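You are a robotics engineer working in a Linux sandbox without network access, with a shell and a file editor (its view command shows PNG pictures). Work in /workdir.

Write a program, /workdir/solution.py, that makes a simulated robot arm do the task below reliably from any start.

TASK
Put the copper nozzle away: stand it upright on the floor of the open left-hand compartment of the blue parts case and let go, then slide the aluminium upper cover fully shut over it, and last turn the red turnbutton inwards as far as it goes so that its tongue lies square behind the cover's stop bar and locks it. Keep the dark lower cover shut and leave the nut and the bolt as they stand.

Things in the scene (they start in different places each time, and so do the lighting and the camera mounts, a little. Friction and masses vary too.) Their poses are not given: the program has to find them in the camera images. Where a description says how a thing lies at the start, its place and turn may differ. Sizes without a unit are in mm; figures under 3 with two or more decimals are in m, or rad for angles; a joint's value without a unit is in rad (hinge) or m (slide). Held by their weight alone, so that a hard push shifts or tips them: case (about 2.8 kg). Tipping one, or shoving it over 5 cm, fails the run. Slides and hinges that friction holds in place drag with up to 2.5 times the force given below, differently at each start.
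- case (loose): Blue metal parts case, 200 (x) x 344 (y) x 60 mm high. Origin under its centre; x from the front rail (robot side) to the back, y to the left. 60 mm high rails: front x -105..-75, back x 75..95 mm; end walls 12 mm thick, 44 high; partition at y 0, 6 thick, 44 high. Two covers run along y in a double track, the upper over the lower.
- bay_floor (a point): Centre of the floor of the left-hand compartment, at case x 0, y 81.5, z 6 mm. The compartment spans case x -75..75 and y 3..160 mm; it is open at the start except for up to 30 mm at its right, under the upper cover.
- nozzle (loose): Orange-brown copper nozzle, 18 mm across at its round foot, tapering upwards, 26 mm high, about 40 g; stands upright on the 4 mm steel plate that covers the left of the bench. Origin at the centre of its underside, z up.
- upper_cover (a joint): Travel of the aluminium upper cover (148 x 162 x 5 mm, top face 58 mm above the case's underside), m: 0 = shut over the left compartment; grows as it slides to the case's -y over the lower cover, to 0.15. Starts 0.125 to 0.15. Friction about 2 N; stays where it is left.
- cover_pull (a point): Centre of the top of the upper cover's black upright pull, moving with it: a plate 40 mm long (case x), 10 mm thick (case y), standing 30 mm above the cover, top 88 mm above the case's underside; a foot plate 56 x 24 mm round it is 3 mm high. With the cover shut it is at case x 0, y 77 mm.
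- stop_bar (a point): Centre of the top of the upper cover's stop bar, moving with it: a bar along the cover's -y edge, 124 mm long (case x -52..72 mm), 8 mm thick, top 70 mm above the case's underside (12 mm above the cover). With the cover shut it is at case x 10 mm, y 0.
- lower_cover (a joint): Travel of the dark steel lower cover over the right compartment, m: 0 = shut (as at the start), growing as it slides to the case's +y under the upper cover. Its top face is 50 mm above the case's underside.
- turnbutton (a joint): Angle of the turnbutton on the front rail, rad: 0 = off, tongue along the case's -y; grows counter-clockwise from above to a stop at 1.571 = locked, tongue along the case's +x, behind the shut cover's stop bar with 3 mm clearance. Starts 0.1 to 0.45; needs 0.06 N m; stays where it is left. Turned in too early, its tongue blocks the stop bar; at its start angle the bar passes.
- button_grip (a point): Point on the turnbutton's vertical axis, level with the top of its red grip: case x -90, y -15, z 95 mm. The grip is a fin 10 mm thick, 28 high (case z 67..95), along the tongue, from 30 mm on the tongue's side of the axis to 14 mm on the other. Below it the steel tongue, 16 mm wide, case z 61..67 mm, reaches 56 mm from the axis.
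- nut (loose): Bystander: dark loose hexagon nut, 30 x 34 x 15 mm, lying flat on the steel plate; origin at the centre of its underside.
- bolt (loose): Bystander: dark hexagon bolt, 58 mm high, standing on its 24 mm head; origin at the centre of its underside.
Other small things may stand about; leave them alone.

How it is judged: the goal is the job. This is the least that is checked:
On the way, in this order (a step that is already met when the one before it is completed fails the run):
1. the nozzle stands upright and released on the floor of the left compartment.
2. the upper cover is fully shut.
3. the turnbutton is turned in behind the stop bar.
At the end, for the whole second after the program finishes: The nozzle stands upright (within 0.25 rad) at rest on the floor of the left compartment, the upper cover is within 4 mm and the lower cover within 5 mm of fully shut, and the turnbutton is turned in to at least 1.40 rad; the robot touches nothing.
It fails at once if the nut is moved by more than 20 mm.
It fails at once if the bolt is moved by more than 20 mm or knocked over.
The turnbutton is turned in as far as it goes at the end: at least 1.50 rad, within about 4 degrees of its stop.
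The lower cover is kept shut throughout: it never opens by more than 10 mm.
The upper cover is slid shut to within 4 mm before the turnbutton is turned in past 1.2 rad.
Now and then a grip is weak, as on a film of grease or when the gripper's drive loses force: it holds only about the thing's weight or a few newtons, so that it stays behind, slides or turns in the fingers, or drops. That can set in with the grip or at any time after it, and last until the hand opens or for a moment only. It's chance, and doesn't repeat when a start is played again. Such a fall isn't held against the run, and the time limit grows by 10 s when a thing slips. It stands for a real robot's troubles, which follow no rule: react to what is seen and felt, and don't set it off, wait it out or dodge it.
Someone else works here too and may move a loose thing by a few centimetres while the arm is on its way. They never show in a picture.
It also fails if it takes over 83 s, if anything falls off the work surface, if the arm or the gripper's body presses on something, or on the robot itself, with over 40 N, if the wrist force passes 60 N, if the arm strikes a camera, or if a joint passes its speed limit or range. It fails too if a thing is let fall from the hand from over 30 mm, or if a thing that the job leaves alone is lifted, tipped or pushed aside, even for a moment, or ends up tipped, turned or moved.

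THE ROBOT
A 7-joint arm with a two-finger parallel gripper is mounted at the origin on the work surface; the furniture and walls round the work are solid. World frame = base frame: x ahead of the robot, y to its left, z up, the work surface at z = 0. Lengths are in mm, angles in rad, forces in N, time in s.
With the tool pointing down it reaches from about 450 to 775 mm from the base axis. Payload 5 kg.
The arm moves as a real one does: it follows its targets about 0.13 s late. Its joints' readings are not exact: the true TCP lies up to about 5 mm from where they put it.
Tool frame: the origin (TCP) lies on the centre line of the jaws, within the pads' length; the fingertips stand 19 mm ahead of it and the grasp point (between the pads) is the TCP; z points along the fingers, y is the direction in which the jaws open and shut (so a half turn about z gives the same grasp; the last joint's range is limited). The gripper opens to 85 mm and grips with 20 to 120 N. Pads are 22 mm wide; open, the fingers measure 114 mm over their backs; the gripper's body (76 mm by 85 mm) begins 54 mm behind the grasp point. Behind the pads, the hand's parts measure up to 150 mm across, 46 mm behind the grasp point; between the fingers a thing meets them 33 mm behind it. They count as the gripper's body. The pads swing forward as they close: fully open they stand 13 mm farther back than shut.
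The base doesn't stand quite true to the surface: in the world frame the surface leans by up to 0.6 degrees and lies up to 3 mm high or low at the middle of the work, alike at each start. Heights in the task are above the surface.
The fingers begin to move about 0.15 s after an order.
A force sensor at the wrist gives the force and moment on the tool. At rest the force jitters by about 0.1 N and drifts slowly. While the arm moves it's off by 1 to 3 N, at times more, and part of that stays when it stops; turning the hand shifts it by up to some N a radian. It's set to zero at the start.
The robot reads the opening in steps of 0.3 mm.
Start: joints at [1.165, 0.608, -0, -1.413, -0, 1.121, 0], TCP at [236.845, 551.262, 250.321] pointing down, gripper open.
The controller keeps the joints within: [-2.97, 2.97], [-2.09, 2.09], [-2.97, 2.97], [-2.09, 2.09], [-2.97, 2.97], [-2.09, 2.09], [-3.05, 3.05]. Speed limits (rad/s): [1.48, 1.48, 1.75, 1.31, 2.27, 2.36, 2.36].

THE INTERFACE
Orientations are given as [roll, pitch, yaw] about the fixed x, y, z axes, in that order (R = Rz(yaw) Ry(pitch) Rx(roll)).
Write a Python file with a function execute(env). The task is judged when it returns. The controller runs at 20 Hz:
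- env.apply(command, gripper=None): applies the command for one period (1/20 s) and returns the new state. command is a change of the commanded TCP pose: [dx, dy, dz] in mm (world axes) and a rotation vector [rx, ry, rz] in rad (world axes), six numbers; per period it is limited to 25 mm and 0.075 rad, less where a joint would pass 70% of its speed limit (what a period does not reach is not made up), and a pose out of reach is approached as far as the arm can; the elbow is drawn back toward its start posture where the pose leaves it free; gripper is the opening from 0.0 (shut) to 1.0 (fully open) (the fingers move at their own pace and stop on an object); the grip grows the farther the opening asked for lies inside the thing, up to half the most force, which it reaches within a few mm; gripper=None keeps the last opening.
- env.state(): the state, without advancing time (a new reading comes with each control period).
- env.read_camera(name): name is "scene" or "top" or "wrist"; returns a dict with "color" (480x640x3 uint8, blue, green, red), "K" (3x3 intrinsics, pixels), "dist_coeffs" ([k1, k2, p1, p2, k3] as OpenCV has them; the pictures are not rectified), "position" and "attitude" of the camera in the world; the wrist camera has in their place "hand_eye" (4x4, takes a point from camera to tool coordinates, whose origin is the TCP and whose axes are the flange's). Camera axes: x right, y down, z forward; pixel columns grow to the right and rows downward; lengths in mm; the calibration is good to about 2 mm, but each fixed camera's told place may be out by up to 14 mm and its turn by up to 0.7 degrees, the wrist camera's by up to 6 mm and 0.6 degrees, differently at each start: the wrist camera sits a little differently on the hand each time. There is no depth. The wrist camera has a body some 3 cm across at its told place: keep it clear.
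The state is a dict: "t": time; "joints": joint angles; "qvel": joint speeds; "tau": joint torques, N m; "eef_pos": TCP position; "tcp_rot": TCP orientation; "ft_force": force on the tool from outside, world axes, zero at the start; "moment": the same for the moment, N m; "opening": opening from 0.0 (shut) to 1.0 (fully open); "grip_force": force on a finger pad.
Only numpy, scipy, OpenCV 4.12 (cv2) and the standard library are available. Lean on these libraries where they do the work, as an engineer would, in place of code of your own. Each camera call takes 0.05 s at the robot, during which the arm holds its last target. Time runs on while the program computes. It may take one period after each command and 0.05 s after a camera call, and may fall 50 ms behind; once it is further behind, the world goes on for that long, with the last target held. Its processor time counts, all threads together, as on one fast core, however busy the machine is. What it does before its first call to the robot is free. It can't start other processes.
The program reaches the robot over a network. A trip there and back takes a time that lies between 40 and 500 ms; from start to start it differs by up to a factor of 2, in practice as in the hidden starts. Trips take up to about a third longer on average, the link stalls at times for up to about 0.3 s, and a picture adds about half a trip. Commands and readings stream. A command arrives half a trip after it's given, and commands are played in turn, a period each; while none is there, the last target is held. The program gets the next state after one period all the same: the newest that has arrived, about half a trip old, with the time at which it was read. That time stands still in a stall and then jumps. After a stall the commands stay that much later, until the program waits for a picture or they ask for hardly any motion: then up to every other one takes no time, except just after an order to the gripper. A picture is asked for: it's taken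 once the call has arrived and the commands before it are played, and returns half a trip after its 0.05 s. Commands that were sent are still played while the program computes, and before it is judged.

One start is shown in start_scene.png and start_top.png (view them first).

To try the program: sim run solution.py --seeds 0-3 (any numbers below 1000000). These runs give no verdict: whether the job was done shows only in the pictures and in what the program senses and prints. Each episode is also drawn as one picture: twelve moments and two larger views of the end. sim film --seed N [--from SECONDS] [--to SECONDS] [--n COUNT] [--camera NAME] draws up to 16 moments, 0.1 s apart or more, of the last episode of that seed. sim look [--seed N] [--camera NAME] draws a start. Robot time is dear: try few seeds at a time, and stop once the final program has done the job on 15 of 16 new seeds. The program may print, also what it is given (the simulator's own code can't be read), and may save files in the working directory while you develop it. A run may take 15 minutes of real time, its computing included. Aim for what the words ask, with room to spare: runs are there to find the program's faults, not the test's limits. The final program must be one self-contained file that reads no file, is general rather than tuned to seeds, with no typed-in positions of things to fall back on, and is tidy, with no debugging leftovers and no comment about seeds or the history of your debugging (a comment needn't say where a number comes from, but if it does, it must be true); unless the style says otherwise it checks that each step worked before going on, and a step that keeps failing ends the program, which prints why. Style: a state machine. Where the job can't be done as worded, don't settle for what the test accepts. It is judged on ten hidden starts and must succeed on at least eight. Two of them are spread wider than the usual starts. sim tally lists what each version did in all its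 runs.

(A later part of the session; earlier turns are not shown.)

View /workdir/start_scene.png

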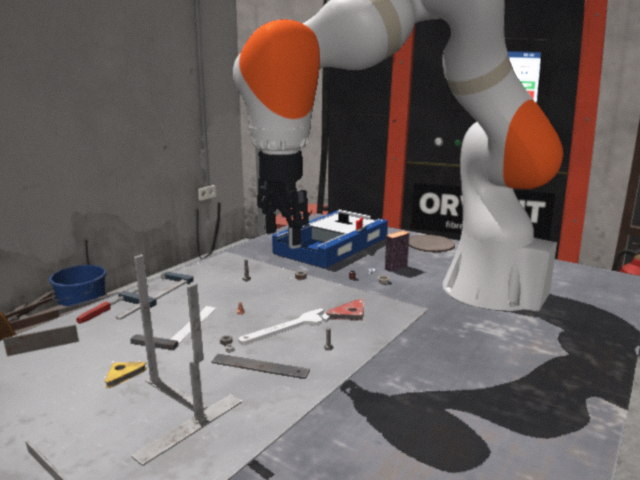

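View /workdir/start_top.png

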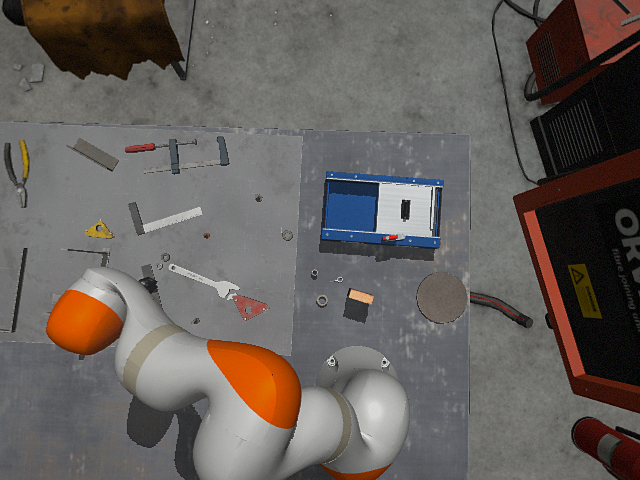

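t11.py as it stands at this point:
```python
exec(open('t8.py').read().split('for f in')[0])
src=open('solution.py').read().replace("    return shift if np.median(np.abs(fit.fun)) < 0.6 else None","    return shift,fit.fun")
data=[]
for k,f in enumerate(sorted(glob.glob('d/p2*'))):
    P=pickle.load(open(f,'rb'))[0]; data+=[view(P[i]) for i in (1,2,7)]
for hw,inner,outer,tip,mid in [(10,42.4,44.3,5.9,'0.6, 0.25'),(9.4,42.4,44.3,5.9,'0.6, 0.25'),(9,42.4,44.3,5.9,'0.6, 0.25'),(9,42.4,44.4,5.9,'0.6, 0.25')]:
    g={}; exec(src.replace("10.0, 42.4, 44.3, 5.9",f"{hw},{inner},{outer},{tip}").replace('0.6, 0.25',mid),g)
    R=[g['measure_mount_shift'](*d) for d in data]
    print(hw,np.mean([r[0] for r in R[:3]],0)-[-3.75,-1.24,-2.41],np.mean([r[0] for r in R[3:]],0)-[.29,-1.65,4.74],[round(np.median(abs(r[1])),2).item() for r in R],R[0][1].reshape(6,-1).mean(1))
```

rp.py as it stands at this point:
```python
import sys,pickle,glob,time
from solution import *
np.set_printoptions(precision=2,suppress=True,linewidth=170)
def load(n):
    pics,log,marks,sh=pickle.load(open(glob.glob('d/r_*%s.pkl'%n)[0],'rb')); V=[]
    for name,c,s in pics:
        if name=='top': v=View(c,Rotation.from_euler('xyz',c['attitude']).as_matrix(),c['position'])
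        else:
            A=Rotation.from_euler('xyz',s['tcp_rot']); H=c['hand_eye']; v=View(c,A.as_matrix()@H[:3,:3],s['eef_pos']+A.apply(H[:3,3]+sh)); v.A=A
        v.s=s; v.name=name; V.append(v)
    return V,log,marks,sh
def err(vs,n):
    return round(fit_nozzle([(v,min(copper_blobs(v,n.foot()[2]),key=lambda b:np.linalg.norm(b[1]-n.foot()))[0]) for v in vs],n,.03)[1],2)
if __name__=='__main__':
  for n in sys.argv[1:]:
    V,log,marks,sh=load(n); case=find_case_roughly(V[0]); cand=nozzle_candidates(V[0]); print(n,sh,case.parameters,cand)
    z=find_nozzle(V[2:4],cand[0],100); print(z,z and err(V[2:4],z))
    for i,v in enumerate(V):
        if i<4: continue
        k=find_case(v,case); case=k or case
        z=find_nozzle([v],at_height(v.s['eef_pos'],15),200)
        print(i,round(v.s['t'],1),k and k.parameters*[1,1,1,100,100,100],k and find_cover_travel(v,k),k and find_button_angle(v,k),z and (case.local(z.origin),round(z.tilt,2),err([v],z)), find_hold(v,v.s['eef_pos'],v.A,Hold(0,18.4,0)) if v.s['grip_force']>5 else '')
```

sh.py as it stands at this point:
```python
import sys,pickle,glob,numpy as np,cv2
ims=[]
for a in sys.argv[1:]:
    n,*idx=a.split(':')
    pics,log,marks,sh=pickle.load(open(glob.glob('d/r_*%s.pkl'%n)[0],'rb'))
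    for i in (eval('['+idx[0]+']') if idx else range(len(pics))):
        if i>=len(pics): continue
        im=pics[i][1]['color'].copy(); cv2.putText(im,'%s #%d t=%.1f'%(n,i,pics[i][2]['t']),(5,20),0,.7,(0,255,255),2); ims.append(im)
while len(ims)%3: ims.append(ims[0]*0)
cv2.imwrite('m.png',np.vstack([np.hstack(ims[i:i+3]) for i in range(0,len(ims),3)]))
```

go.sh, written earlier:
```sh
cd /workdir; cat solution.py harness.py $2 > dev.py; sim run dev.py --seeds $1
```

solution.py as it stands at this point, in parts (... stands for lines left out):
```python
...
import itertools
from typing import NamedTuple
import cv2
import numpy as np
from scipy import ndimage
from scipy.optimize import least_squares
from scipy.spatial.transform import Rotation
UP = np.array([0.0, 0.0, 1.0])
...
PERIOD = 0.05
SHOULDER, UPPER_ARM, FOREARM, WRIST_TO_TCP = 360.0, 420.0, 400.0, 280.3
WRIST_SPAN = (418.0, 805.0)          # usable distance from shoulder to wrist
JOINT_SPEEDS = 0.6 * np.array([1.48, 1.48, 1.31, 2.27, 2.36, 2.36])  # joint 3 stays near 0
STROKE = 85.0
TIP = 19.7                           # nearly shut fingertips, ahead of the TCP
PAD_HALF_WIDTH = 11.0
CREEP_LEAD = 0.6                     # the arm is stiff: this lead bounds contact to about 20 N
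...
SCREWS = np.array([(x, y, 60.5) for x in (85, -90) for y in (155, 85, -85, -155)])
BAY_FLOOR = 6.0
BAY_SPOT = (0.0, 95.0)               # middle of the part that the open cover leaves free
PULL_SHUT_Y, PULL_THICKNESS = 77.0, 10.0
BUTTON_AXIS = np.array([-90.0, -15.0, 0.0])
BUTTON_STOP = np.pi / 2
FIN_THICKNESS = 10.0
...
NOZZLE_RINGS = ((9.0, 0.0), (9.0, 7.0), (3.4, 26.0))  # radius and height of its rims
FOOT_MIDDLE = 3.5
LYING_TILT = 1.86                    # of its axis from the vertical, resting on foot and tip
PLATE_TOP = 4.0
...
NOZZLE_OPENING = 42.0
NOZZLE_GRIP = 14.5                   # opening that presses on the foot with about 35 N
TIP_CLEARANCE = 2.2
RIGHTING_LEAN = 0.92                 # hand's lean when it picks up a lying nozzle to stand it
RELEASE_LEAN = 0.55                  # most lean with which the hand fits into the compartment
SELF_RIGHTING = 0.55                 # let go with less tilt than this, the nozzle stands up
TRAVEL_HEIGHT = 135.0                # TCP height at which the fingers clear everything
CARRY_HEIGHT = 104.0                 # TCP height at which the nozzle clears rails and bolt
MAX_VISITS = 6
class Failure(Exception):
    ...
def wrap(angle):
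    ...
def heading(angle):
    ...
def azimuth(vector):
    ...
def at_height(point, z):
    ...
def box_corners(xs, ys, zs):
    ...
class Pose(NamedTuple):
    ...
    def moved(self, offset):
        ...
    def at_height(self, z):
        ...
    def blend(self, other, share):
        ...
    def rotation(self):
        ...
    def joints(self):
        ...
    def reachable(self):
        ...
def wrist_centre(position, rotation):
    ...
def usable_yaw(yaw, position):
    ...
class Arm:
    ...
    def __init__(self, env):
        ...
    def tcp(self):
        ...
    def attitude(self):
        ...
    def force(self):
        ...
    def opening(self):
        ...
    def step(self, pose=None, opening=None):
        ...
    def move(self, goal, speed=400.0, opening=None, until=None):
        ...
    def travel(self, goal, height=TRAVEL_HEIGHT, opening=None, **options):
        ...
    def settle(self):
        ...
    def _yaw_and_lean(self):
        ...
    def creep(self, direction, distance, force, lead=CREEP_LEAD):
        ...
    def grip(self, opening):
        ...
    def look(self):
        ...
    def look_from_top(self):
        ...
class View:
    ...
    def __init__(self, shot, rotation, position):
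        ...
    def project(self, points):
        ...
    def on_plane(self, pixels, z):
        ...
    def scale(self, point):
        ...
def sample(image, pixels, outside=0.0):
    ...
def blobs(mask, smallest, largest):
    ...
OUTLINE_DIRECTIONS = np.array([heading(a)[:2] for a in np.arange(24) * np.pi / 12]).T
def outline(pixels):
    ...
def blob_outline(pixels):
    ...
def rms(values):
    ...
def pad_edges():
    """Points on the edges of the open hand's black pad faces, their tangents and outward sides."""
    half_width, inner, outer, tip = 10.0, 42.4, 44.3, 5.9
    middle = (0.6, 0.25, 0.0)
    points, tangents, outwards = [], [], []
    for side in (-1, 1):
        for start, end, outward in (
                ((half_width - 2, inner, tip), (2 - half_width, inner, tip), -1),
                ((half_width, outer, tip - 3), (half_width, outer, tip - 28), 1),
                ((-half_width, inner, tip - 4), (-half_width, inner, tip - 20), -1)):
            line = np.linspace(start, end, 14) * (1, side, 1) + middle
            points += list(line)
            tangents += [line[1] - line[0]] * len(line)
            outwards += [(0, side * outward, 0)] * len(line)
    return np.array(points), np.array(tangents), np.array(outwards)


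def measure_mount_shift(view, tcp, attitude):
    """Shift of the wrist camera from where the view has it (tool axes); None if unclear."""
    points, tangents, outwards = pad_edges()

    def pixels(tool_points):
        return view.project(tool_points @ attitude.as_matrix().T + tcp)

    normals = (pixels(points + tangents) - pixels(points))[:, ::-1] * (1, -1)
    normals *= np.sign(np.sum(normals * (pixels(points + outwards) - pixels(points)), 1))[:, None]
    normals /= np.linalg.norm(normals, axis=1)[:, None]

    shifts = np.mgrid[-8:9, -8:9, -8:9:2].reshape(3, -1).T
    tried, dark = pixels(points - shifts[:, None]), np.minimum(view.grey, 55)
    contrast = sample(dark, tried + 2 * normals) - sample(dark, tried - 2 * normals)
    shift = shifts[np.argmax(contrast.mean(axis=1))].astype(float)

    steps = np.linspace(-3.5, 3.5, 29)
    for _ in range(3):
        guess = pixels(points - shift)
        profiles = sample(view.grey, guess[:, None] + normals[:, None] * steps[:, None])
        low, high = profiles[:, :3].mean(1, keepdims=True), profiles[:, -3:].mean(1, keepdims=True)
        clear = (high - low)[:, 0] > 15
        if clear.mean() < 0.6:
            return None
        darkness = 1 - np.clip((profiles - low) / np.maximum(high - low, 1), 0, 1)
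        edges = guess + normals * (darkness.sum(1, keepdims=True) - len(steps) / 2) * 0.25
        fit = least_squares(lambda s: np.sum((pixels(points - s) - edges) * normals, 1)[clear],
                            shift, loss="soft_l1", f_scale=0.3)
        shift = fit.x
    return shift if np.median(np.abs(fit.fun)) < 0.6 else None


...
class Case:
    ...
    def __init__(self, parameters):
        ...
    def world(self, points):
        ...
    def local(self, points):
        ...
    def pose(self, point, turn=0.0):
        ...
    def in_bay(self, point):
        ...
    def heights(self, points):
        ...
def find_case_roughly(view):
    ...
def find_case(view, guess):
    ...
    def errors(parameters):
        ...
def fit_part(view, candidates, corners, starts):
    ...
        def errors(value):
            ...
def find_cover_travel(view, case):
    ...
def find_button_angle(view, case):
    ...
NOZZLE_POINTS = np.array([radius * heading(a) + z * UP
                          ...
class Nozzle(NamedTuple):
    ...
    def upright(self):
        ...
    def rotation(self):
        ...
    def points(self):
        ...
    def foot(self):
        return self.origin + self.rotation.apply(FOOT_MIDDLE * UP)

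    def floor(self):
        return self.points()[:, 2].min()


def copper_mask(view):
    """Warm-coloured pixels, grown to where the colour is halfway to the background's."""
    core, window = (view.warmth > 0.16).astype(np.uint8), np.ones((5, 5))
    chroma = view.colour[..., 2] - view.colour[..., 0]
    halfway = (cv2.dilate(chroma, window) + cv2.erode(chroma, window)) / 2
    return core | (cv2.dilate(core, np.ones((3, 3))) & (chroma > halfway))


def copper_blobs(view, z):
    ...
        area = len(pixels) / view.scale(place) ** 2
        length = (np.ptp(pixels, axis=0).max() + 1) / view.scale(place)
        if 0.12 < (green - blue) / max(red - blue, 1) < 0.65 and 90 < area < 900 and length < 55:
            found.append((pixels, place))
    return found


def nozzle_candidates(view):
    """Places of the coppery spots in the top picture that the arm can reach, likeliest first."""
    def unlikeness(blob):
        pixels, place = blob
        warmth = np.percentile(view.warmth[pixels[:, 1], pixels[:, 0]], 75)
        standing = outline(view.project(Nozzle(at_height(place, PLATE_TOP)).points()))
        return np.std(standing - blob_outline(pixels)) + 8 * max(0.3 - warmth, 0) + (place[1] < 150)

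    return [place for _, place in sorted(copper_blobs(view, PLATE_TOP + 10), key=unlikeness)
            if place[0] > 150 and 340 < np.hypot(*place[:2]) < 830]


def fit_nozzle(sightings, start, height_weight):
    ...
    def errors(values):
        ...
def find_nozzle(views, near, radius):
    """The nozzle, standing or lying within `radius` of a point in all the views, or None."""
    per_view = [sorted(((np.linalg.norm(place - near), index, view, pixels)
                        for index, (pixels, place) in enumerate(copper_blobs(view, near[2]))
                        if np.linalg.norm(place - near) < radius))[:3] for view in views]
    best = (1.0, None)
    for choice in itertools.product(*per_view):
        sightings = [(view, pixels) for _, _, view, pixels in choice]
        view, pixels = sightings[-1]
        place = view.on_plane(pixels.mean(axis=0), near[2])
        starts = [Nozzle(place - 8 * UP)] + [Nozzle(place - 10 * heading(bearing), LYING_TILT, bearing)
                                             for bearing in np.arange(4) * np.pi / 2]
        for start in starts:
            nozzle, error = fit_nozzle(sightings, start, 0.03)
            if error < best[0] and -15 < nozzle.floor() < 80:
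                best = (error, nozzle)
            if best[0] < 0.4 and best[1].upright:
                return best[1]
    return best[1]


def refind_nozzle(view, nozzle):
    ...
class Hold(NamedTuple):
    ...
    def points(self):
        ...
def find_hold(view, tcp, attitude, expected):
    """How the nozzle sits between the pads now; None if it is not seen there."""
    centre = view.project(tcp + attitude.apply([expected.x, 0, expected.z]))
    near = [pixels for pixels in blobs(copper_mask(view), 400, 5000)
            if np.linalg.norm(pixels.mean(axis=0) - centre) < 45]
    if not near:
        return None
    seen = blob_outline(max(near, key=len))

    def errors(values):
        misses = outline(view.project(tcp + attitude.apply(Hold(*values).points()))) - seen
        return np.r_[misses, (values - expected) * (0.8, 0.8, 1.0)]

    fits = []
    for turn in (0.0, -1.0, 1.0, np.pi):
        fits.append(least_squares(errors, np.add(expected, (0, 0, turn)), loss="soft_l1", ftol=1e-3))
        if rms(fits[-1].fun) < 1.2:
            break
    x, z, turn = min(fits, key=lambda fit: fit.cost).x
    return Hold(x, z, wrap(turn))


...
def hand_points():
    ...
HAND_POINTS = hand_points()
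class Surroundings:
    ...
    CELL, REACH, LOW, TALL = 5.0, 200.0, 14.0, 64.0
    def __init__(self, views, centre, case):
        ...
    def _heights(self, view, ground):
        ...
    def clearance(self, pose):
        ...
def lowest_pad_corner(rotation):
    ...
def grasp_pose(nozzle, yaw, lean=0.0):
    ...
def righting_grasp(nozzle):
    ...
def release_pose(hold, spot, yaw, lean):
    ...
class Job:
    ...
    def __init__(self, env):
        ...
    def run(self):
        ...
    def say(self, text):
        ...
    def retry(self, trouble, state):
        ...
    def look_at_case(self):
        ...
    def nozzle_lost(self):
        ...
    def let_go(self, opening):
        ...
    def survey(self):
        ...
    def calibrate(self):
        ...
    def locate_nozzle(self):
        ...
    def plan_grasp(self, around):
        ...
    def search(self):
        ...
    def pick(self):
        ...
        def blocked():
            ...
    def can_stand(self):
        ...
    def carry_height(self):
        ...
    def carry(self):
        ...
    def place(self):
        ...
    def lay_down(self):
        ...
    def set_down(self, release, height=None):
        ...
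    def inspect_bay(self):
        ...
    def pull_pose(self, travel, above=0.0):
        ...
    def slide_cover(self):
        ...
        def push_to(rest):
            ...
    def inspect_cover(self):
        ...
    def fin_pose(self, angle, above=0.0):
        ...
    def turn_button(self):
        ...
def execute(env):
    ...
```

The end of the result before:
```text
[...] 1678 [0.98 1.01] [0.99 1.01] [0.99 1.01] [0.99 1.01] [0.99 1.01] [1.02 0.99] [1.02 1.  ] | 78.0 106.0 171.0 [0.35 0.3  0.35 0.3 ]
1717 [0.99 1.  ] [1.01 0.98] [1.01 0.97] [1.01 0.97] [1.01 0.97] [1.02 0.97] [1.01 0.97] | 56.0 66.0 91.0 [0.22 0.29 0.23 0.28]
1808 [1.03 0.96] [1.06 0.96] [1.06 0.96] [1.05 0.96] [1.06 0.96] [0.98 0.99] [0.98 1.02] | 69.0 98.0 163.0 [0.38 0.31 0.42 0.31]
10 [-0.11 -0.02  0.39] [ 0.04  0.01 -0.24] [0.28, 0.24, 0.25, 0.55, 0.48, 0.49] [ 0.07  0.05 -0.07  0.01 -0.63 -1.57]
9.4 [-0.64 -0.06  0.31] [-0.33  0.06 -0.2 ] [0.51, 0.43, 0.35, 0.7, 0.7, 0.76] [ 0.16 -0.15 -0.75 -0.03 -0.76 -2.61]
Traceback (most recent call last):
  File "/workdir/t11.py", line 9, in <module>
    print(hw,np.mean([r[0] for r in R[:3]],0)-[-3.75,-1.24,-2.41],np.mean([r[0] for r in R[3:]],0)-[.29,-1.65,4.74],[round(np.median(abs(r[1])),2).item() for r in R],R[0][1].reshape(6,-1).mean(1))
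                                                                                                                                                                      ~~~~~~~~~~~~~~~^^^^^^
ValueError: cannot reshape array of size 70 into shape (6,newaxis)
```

```bash
cd /workdir; sed -i 's/\[(10,42.4,44.3,5.9.*\]:/[(10.3,42.4,44.3,5.9,"0.6, 0.25"),(10.5,42.4,44.3,5.9,"0.4, 0.25"),(10.7,42.4,44.3,5.9,"0.3, 0.25")]:/' t11.py; python3 t11.py
python3 - <<'E'
s=open('solution.py').read()
a=s.index("def copper_mask"); b=s.index("def nozzle_candidates")
s=s[:a]+'''def warm_blobs(view):
    """Warm-coloured blobs, each cut out at a level between its own colour and its background's."""
    found = {}
    for seed in blobs(view.warmth > 0.1, 5, 5000):
        corner = np.maximum(seed.min(axis=0) - 14, 0)
        right, bottom = seed.max(axis=0) + 15
        window = np.s_[corner[1]:bottom, corner[0]:right]
        warmth, colour = view.warmth[window], view.colour[window]
        columns, rows = (seed - corner).T
        own = np.percentile(warmth[rows, columns], 75)
        background = max(np.percentile(warmth, 35), -0.08)
        if own < max(background + 0.12, 0.13):
            continue
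        core = (warmth > background + 0.42 * (own - background)).astype(np.uint8)
        chroma, near = colour[..., 2] - colour[..., 0], np.ones((5, 5))
        halfway = (cv2.dilate(chroma, near) + cv2.erode(chroma, near)) / 2
        rim = cv2.dilate(core, np.ones((3, 3))) & (chroma > halfway)
        labels, _ = ndimage.label(ndimage.binary_fill_holes(core | rim))
        label = labels[rows, columns][np.argmax(chroma[rows, columns])]
        if label:
            pixels = np.argwhere(labels == label)[:, ::-1] + corner
            found[tuple(np.round(pixels.mean(axis=0) / 4))] = pixels
    return list(found.values())


def copper_blobs(view, z):
    """Blobs of about the nozzle's hue and size, with their places on the plane z."""
    found = []
    for pixels in warm_blobs(view):
        place = view.on_plane(pixels.mean(axis=0), z)
        colours = view.colour[pixels[:, 1], pixels[:, 0]]
        chroma = colours[:, 2] - colours[:, 0]
        blue, green, red = colours[chroma >= np.median(chroma)].mean(axis=0)
        area = len(pixels) / view.scale(place) ** 2
        length = (np.ptp(pixels, axis=0).max() + 1) / view.scale(place)
        if 0.06 < (green - blue) / max(red - blue, 1) < 0.6 and 90 < area < 1100 and length < 60:
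            found.append((pixels, place))
    return found


'''+s[b:]
s=s.replace("""blobs(copper_mask(view), 400, 5000)
            if np""","""warm_blobs(view)
            if len(pixels) > 400 and np""")
s=s.replace("8 * max(0.3 - warmth, 0)","8 * max(0.25 - warmth, 0)")
open('solution.py','w').write(s)
E
time python3 rp.py 1717 4971 6186 4789 | cut -c1-220
```

```text
10.3 [0.12 0.01 0.42] [ 0.04 -0.04 -0.31] [0.31, 0.19, 0.24, 0.33, 0.37, 0.36] [ 0.01  0.19  0.23  0.04 -0.53 -0.82]
10.5 [0.05 0.02 0.43] [-0.2  -0.07 -0.34] [0.33, 0.21, 0.21, 0.24, 0.31, 0.29] [ 0.    0.29  0.42  0.06 -0.38 -0.36]
10.7 [0.03 0.01 0.43] [-0.29 -0.08 -0.34] [0.21, 0.13, 0.18, 0.18, 0.21, 0.26] [ 0.04  0.4   0.63  0.07 -0.09 -0.  ]
1717 [ 0.09 -2.21  2.02] [641.38 -60.39   0.     0.12   0.     0.  ] [array([560.35, 373.88,  14.  ])]
Nozzle(origin=array([526.47, 361.82,   5.71]), tilt=0.0, bearing=0.0) 0.57
4 5.0 None None None (array([-62.24, 432.6 ,   5.08]), 0.0, 0.34) 
5 9.4 [632.26 -61.84   4.7   12.97   0.     0.  ] None None None Hold(x=np.float64(1.058261856159494), z=np.float64(15.502270441800349), turn=np.float64(-0.013780986124355188))
6 14.4 [634.13 -62.41   4.11  13.05  -1.45  -0.05] 142.5839754109956 None (array([-1.29, 95.06,  5.61]), 0.0, 0.18) 
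7 15.2 [634.26 -62.7    4.08  13.04  -1.48  -0.21] 142.45822928255157 None (array([-2.24, 95.75,  2.44]), 0.0, 0.24) 
8 16.0 [634.31 -62.44   4.05  13.09  -1.49  -0.25] 142.73926490402405 None (array([-2.26, 95.22,  1.92]), 0.0, 0.21) 
9 17.0 [633.69 -62.24   4.07  13.08  -1.48  -0.17] 142.872328796866 None (array([-1.49, 94.92,  5.3 ]), 0.0, 0.29) 
10 18.0 [633.44 -61.96   4.08  13.1   -1.48  -0.17] None None (array([-1.43, 94.43,  5.08]), 0.0, 0.26) 
11 19.1 [634.15 -62.59   4.19  13.08  -1.48  -0.12] 142.4932485606669 None (array([-1.02, 94.78,  6.88]), 0.0, 0.24) 
12 19.9 [634.33 -62.7    4.07  13.04  -1.62  -0.19] 142.52807238837744 None (array([-1.97, 95.58,  3.36]), 0.0, 0.24) 
13 20.9 [633.76 -62.2    3.96  13.07  -1.61  -0.15] 142.90497958789672 None (array([-1.04, 94.79,  6.71]), 0.0, 0.22) 
14 21.9 [633.58 -62.01   4.    13.11  -1.61  -0.15] None None (array([-1.49, 94.64,  5.64]), 0.0, 0.26) 
15 23.0 [634.15 -62.5    4.13  13.06  -1.44  -0.18] 142.6966701441426 None (array([-1.51, 95.06,  5.22]), 0.0, 0.26) 
16 23.8 [634.3  -62.79   4.06  13.01  -1.56  -0.23] 142.4072227138754 None (array([-1.63, 95.43,  4.88]), 0.0, 0.2) 
17 24.6 [634.25 -62.45   3.99  13.1   -1.5   -0.3 ] 142.8040468261409 None (array([-2.26, 95.33,  2.44]), 0.0, 0.25) 
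18 25.6 [633.66 -62.35   4.09  13.05  -1.46  -0.03] 142.95548607410512 None (array([-0.98, 94.75,  6.82]), 0.0, 0.22) 
19 26.5 [633.57 -61.99   3.95  13.16  -1.46  -0.03] None None (array([-1.79, 94.29,  4.38]), 0.0, 0.23) 
20 27.7 [634.14 -62.51   4.1   13.08  -1.52  -0.15] 142.69199875566403 None (array([-1.42, 95.04,  5.41]), 0.0, 0.22) 
21 28.4 [634.32 -62.76   4.14  13.04  -1.52  -0.21] 142.49972968973046 None (array([-2.16, 95.73,  2.48]), 0.0, 0.26) 
22 29.2 [634.25 -62.46   4.    13.1   -1.49  -0.31] 142.86173063148266 None (array([-2.27, 95.33,  2.44]), 0.0, 0.25) 
23 30.2 [633.65 -62.36   4.1   13.06  -1.45  -0.01] 142.94386078388683 None (array([-0.77, 94.67,  7.37]), 0.0, 0.22) 
24 31.1 [633.62 -62.01   3.93  13.21  -1.45  -0.01] None None (array([-1.48, 94.56,  5.18]), 0.0, 0.24) 
25 31.7 [633.52 -62.09   4.01  13.11  -1.45  -0.01] None None (array([-1.7 , 94.29,  4.44]), 0.0, 0.3) 
26 32.6 [633.66 -62.44   4.06  13.09  -1.47  -0.15] 142.85129540576162 None (array([-0.98, 94.84,  6.76]), 0.0, 0.26) 
4971 [ 0.34 -1.64  4.56] [ 605.55 -132.09    0.     -0.09    0.      0.  ] [array([638.41, 273.08,  14.  ]), array([ 477.22, -654.91,   14.  ])]
Nozzle(origin=array([639.65, 281.82,   7.59]), tilt=0.0, bearing=0.0) 0.32
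4 5.2 None None None (array([ -1.53, 414.27,   5.56]), 0.0, 0.21) 
5 9.4 [ 605.59 -123.14    4.54   -8.9     0.     -0.  ] None None None Hold(x=np.float64(1.774370484224302), z=np.float64(15.651243872922674), turn=np.float64(-0.016031384672935634))
6 14.9 [ 605.77 -123.      4.04   -8.91   -0.54    0.3 ] 129.99028668402565 0.4132429225269978 (array([-2.69, 95.76,  1.56]), 0.0, 0.19) 
7 15.8 [ 605.89 -123.48    4.36   -8.88   -0.63    0.21] 130.15204746812736 None (array([-1.76, 95.42,  5.07]), 0.0, 0.23) 
8 40.2 [ 606.04 -121.07    4.06   -8.77   -0.6     0.29] 0.18812711262164855 0.3875720214514899 None 
9 42.0 [ 606.28 -120.86    4.18   -8.74   -0.99    0.2 ] None 0.3922091294359601 None 
10 48.6 [ 606.07 -121.      4.11   -8.76   -0.54    0.18] 0.3514228757876666 1.575282526865079 None 
6186 [0.03 1.82 2.02] [594.98 -38.33   0.    -0.17   0.     0.  ] [array([367.56, 270.09,  14.  ])]
None None
4 3.9 None None None (array([-284.81,  268.54,   -2.57]), 0.0, 0.2) 
5 5.3 None None None (array([-282.3 ,  268.  ,    2.06]), 0.0, 0.25) 
6 8.7 None None None (array([-283.77,  266.25,   -4.14]), 0.0, 0.22) 
7 9.7 None None None (array([-282.59,  266.77,    0.63]), 0.0, 0.18) 
8 10.6 None None None (array([-284.16,  267.99,   -1.53]), 0.0, 0.17) 
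9 12.1 None None None (array([-282.21,  267.41,    2.32]), 0.0, 0.3) 
10 16.5 [592.62 -35.95   3.51 -16.82  -0.     0.  ] None None None Hold(x=np.float64(0.7819539207260323), z=np.float64(17.410220508751948), turn=np.float64(0.00021614527528512895))
11 21.4 [592.16 -36.49   3.56 -16.7   -0.23  -0.08] 140.13331907585336 None (array([-0.96, 94.77,  4.81]), 0.0, 0.18) 
12 22.3 [592.2  -36.63   3.42 -16.7   -0.3   -0.07] 140.492069656887 None (array([-0.81, 95.26,  4.79]), 0.0, 0.24) 
13 46.7 [592.57 -34.39   3.38 -16.51  -0.26  -0.18] 0.5383723521459617 0.4477778749949431 None 
14 48.4 [592.93 -32.72   3.06 -16.51  -0.52   0.41] -0.20560527795786654 0.4401781094966473 None 
15 54.4 [592.47 -34.42   3.35 -16.48  -0.26  -0.17] 0.4282606637223037 1.569131030334427 None 
4789 [-0.83  0.1  -4.3 ] [524.31 -57.83   0.    -0.27   0.     0.  ] [array([326.61, 262.38,  14.  ]), array([ 623.81, -542.52,   14.  ])]
Nozzle(origin=array([335.8 , 260.71,   4.38]), tilt=0.0, bearing=0.0) 0.35
4 4.6 None None None (array([-266.17,  257.02,    2.24]), 0.0, 0.29) 
5 8.8 [542.49 -60.71   3.48 -24.79  -0.     0.  ] None None (array([-19.2 ,  91.11,  64.45]), np.float64(1.6), 0.78) Hold(x=np.float64(0.9684602944867609), z=np.float64(17.070882233851854), turn=np.float64(0.000364464816
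6 13.7 [542.57 -60.98   3.26 -24.71  -0.59   0.15] 148.1912072800417 None (array([-1.56, 95.39,  4.27]), 0.0, 0.19) 
7 14.7 [542.49 -61.3    3.45 -24.7   -0.72   0.24] 148.30032405835553 None (array([-0.45, 93.99,  7.2 ]), 0.0, 0.2) 
8 39.5 [543.07 -58.95   3.18 -24.47  -0.55   0.23] 0.21023444697035854 0.16194406060019126 None 
9 41.5 [543.24 -58.3    3.31 -24.51  -0.86   0.18] None 0.15560364550700062 None 
10 48.1 [543.22 -59.     3.29 -24.51  -0.65   0.14] 0.17546793051404946 1.5654118102954615 None 

real	0m7.215s
user	0m8.473s
sys	0m1.744s
```

```bash
cd /workdir; python3 - <<'E'
s=open('solution.py').read()
s=s.replace("10.0, 42.4, 44.3, 5.9","10.6, 42.4, 44.3, 5.9").replace("(0.6, 0.25, 0.0)","(0.45, 0.3, 0.0)").replace("np.abs(fit.fun)) < 0.6","np.abs(fit.fun)) < 0.8")
s=s.replace(" + (place[1] < 150)","")
s=s.replace("if place[0] > 150 and 340 < np.hypot(*place[:2]) < 830]","if 0.1 < azimuth(place) < 1.1 and 340 < np.hypot(*place[:2]) < 810]")
s=s.replace('"""Places of the coppery spots in the top picture that the arm can reach, likeliest first."""','"""Places of the coppery spots within reach on the left of the bench, likeliest first."""')
s=s.replace("""    best = (1.0, None)
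    for choice""","""    best = (1.0, None)
    for choice""").replace("""            nozzle, error = fit_nozzle(sightings, start, 0.03)
""","""            nozzle, error = fit_nozzle(sightings, start, 0.03)
            error *= 0.75 if nozzle.upright else 1.0  # the lying fit has more freedom
""")
open('solution.py','w').write(s)
E
cat > hook_drop.py <<'E'
def HOOK(j):
    orig=j.nozzle_lost; st={'n':0,'done':False}
    rng=np.random.default_rng(int(abs(j.arm.state['tau'][0])*1e6)); when=rng.integers(14,36); print('drop at step',when)
    def lost():
        st['n']+=1
        if not st['done'] and st['n']==when:
            j.arm.env.apply(np.zeros(6),20/85); st['done']=True; st['t']=st['n']
        if st['done'] and st['n']==st['t']+5: return True
        return orig()
    j.nozzle_lost=lost
E
time ./go.sh 12-15 hook_drop.py
```

```text
seed 12: ran (17.92 s, 0.38 s of it while the program computed)
  peaks (forces smoothed over 0.04 s; joint_speed as a share of its limit): {'wrist_N': 3.88, 'joint_speed': 0.36}
  printed:
    drop at step 26
    d/r_9216961747.pkl
    [  0.0 s] survey
    [  0.0 s] calibrate
    [  0.3 s] locate_nozzle
    [  2.9 s] pick
    [  5.9 s] carry
    [  7.5 s]   the nozzle slipped out of the hand
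    [  7.5 s] search
    [  8.8 s] locate_nozzle
    [ 10.8 s]   there is no room for the hand round the nozzle
    [ 10.8 s] locate_nozzle
    [ 12.2 s]   there is no room for the hand round the nozzle
    [ 12.2 s] locate_nozzle
    [ 13.7 s]   there is no room for the hand round the nozzle
    [ 13.7 s] locate_nozzle
    [ 15.1 s]   there is no room for the hand round the nozzle
    [ 15.1 s] locate_nozzle
    [ 16.5 s]   there is no room for the hand round the nozzle
    [ 16.5 s] giving up: 'locate_nozzle' keeps failing; last trouble: there is no room for the hand round the nozzle
seed 13: ran (20.81 s, 0.28 s of it while the program computed)
  peaks (forces smoothed over 0.04 s; joint_speed as a share of its limit): {'wrist_N': 5.2, 'joint_speed': 0.47}; upsets: ['nozzle was moved 32 mm at 1.0 s']
  printed:
    drop at step 26
    d/r_9216962013.pkl
    [  0.0 s] survey
    [  0.0 s] calibrate
    [  0.3 s] locate_nozzle
    [  3.0 s]   no nozzle here
    [  3.0 s] search
    [  4.1 s] locate_nozzle
    [  6.1 s] pick
    [  9.5 s] carry
    [ 11.1 s]   the nozzle slipped out of the hand
    [ 11.1 s] search
    [ 12.5 s] locate_nozzle
    [ 14.8 s]   there is no room for the hand round the nozzle
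    [ 14.8 s] locate_nozzle
    [ 16.4 s]   there is no room for the hand round the nozzle
    [ 16.4 s] locate_nozzle
    [ 18.0 s]   there is no room for the hand round the nozzle
    [ 18.0 s] locate_nozzle
    [ 19.4 s]   there is no room for the hand round the nozzle
    [ 19.4 s] giving up: 'locate_nozzle' keeps failing; last trouble: there is no room for the hand round the nozzle
seed 14: ran (18.64 s, 0.26 s of it while the program computed)
  peaks (forces smoothed over 0.04 s; joint_speed as a share of its limit): {'wrist_N': 3.96, 'joint_speed': 0.47}
  printed:
    drop at step 14
    d/r_9216961846.pkl
    [  0.0 s] survey
    [  0.0 s] calibrate
    [  0.3 s] locate_nozzle
    [  3.1 s] pick
    [  6.6 s] carry
    [  7.6 s]   the nozzle slipped out of the hand
    [  7.6 s] search
    [  9.1 s] locate_nozzle
    [ 11.0 s]   there is no room for the hand round the nozzle
    [ 11.0 s] locate_nozzle
    [ 12.7 s]   there is no room for the hand round the nozzle
    [ 12.7 s] locate_nozzle
    [ 14.2 s]   there is no room for the hand round the nozzle
    [ 14.2 s] locate_nozzle
    [ 15.7 s]   there is no room for the hand round the nozzle
    [ 15.7 s] locate_nozzle
    [ 17.3 s]   there is no room for the hand round the nozzle
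    [ 17.3 s] giving up: 'locate_nozzle' keeps failing; last trouble: there is no room for the hand round the nozzle
seed 15: ran (18.49 s, 0.27 s of it while the program computed)
  peaks (forces smoothed over 0.04 s; joint_speed as a share of its limit): {'wrist_N': 3.87, 'joint_speed': 0.4}
  printed:
    drop at step 18
    d/r_9216961477.pkl
    [  0.0 s] survey
    [  0.0 s] calibrate
    [  0.3 s] locate_nozzle
    [  3.3 s] pick
    [  6.2 s] carry
    [  7.4 s]   the nozzle slipped out of the hand
    [  7.4 s] search
    [  9.1 s] locate_nozzle
    [ 11.3 s]   there is no room for the hand round the nozzle
    [ 11.3 s] locate_nozzle
    [ 12.9 s]   there is no room for the hand round the nozzle
    [ 12.9 s] locate_nozzle
    [ 14.3 s]   there is no room for the hand round the nozzle
    [ 14.3 s] locate_nozzle
    [ 15.7 s]   there is no room for the hand round the nozzle
    [ 15.7 s] locate_nozzle
    [ 17.1 s]   there is no room for the hand round the nozzle
    [ 17.1 s] giving up: 'locate_nozzle' keeps failing; last trouble: there is no room for the hand round the nozzle
seed 12 drawn, picture: /workdir/pics/film_23_12.png
seed 13 drawn, picture: /workdir/pics/film_23_13.png
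seed 14 drawn, picture: /workdir/pics/film_23_14.png
seed 15 drawn, picture: /workdir/pics/film_23_15.png
4 run

real	1m41.713s
user	0m0.085s
sys	0m0.028s
```

```bash
cd /workdir; python3 sh.py 1747:5,6,7 2013:2,3,8 1846:5,6,7 1477:5,6,7; cat > t12.py <<'E'
from rp import *
for n,i in (('1747',5),('2013',8),('1846',5),('1477',5)):
    V,log,marks,sh=load(n); case=find_case_roughly(V[0]); case=find_case(V[i],case) or case
    z0=find_nozzle([V[i]],at_height(V[i].s['eef_pos'],15),330); z=find_nozzle(V[i+1:i+3],z0.foot(),100); print(n,z0,z,z.floor(),err(V[i+1:i+3],z),case.local(z.origin))
    S=Surroundings(V[i:i+3],at_height(z.origin,z.floor()),case)
    for p in [righting_grasp(z),grasp_pose(z,z.bearing),grasp_pose(z,z.bearing+np.pi)]: print('  ',p,p.reachable(),p.joints(),S.clearance(p))
V,log,marks,sh=load('2013'); c=nozzle_candidates(V[0]); print(c,[[(len(p),q) for p,q in copper_blobs(v,14)] for v in V[2:4]])
E
python3 t12.py
```

View /workdir/m.png

```text
1747 Nozzle(origin=array([554.73, 131.09,  13.14]), tilt=np.float64(1.8604642943221257), bearing=np.float64(4.869894937655715)) Nozzle(origin=array([554.83, 130.72,  12.23]), tilt=np.float64(1.866502247747864), bearing=np.float64(4.870946048876321)) 1.3965310013676717 0.3 [-123.29  212.55    9.44]
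   Pose(position=array([556.78, 118.52,  24.28]), yaw=np.float64(1.7293533952865257), lean=0.92) True [-0.17  1.15  1.42  0.95  1.19 -2.56] 0.0
   Pose(position=array([555.36, 127.41,  23.3 ]), yaw=np.float64(-1.4122392583032657), lean=0.0) True [0.23 0.9  1.6  0.   0.65 1.64] 1.7193155164717686
   Pose(position=array([555.36, 127.41,  23.3 ]), yaw=np.float64(1.7293533952865257), lean=0.0) True [ 0.23  0.9   1.6   0.    0.65 -1.5 ] 1.7193155164718592
2013 Nozzle(origin=array([470.43,  66.23,   6.98]), tilt=0.0, bearing=0.0) Nozzle(origin=array([468.57,  65.62,   2.3 ]), tilt=0.0, bearing=0.0) 2.302983324358717 0.35 [-136.64  163.48   -0.73]
   Pose(position=array([477.58,  65.62,  25.19]), yaw=np.float64(3.141592653589793), lean=0.92) False [ 0.09  1.32  0.98  0.08  1.75 -3.07] 0.0
   Pose(position=array([468.57,  65.62,  24.2 ]), yaw=np.float64(-1.6653345369377348e-16), lean=0.0) True [0.14 0.77 1.9  0.   0.47 0.14] 0.0
   Pose(position=array([468.57,  65.62,  24.2 ]), yaw=np.float64(3.141592653589793), lean=0.0) False [ 0.14  0.77  1.9   0.    0.47 -3.  ] 0.0
1846 Nozzle(origin=array([544.15, 333.77,   5.75]), tilt=np.float64(1.8827291088589873), bearing=np.float64(1.781872076472281)) Nozzle(origin=array([546.61, 332.7 ,  18.1 ]), tilt=np.float64(1.9790633995480198), bearing=np.float64(1.8175621904219026)) 4.654188500123359 0.59 [ 59.6  416.07  18.58]
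   Pose(position=array([543.63, 344.55,  27.54]), yaw=np.float64(-1.3240304631678907), lean=0.92) True [ 0.85  1.42  0.76 -0.71  1.6   2.4 ] 0.0
   Pose(position=array([545.83, 335.81,  26.55]), yaw=np.float64(1.8175621904219024), lean=0.0) True [ 0.55  1.    1.34  0.    0.8  -1.27] 1.626398245017885
   Pose(position=array([545.83, 335.81,  26.55]), yaw=np.float64(-1.3240304631678907), lean=0.0) True [0.55 1.   1.34 0.   0.8  1.88] 1.626398245017885
1477 Nozzle(origin=array([593.64, 183.73,   2.  ]), tilt=np.float64(1.954595745468065), bearing=np.float64(-0.12907611092588916)) Nozzle(origin=array([595.09, 183.1 ,  13.35]), tilt=np.float64(1.8621643793698595), bearing=np.float64(-0.17199222104139664)) 2.6254732595642967 0.44 [ -8.04 266.09   9.66]
   Pose(position=array([603.94, 180.39,  26.59]), yaw=np.float64(2.9696004325483965), lean=0.92) False [ 0.17  1.63  0.21  0.3   2.01 -2.8 ] 0.28665263896449744
   Pose(position=array([598.39, 182.52,  24.53]), yaw=np.float64(-0.17199222104139678), lean=0.0) True [0.3  0.98 1.4  0.   0.76 0.47] 1.438280723437325
   Pose(position=array([598.39, 182.52,  24.53]), yaw=np.float64(2.9696004325483965), lean=0.0) True [ 0.3   0.98  1.4   0.    0.76 -2.67] 1.438280723437325
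[array([373.25, 316.13,  14.  ])] [[(407, array([344.64, 284.59,  14.  ])), (482, array([337.13, 146.78,  14.  ]))], [(359, array([346.47, 283.86,  14.  ])), (145, array([264.17, 349.56,  14.  ])), (1135, array([239.85, 357.04,  14.  ]))]]
```

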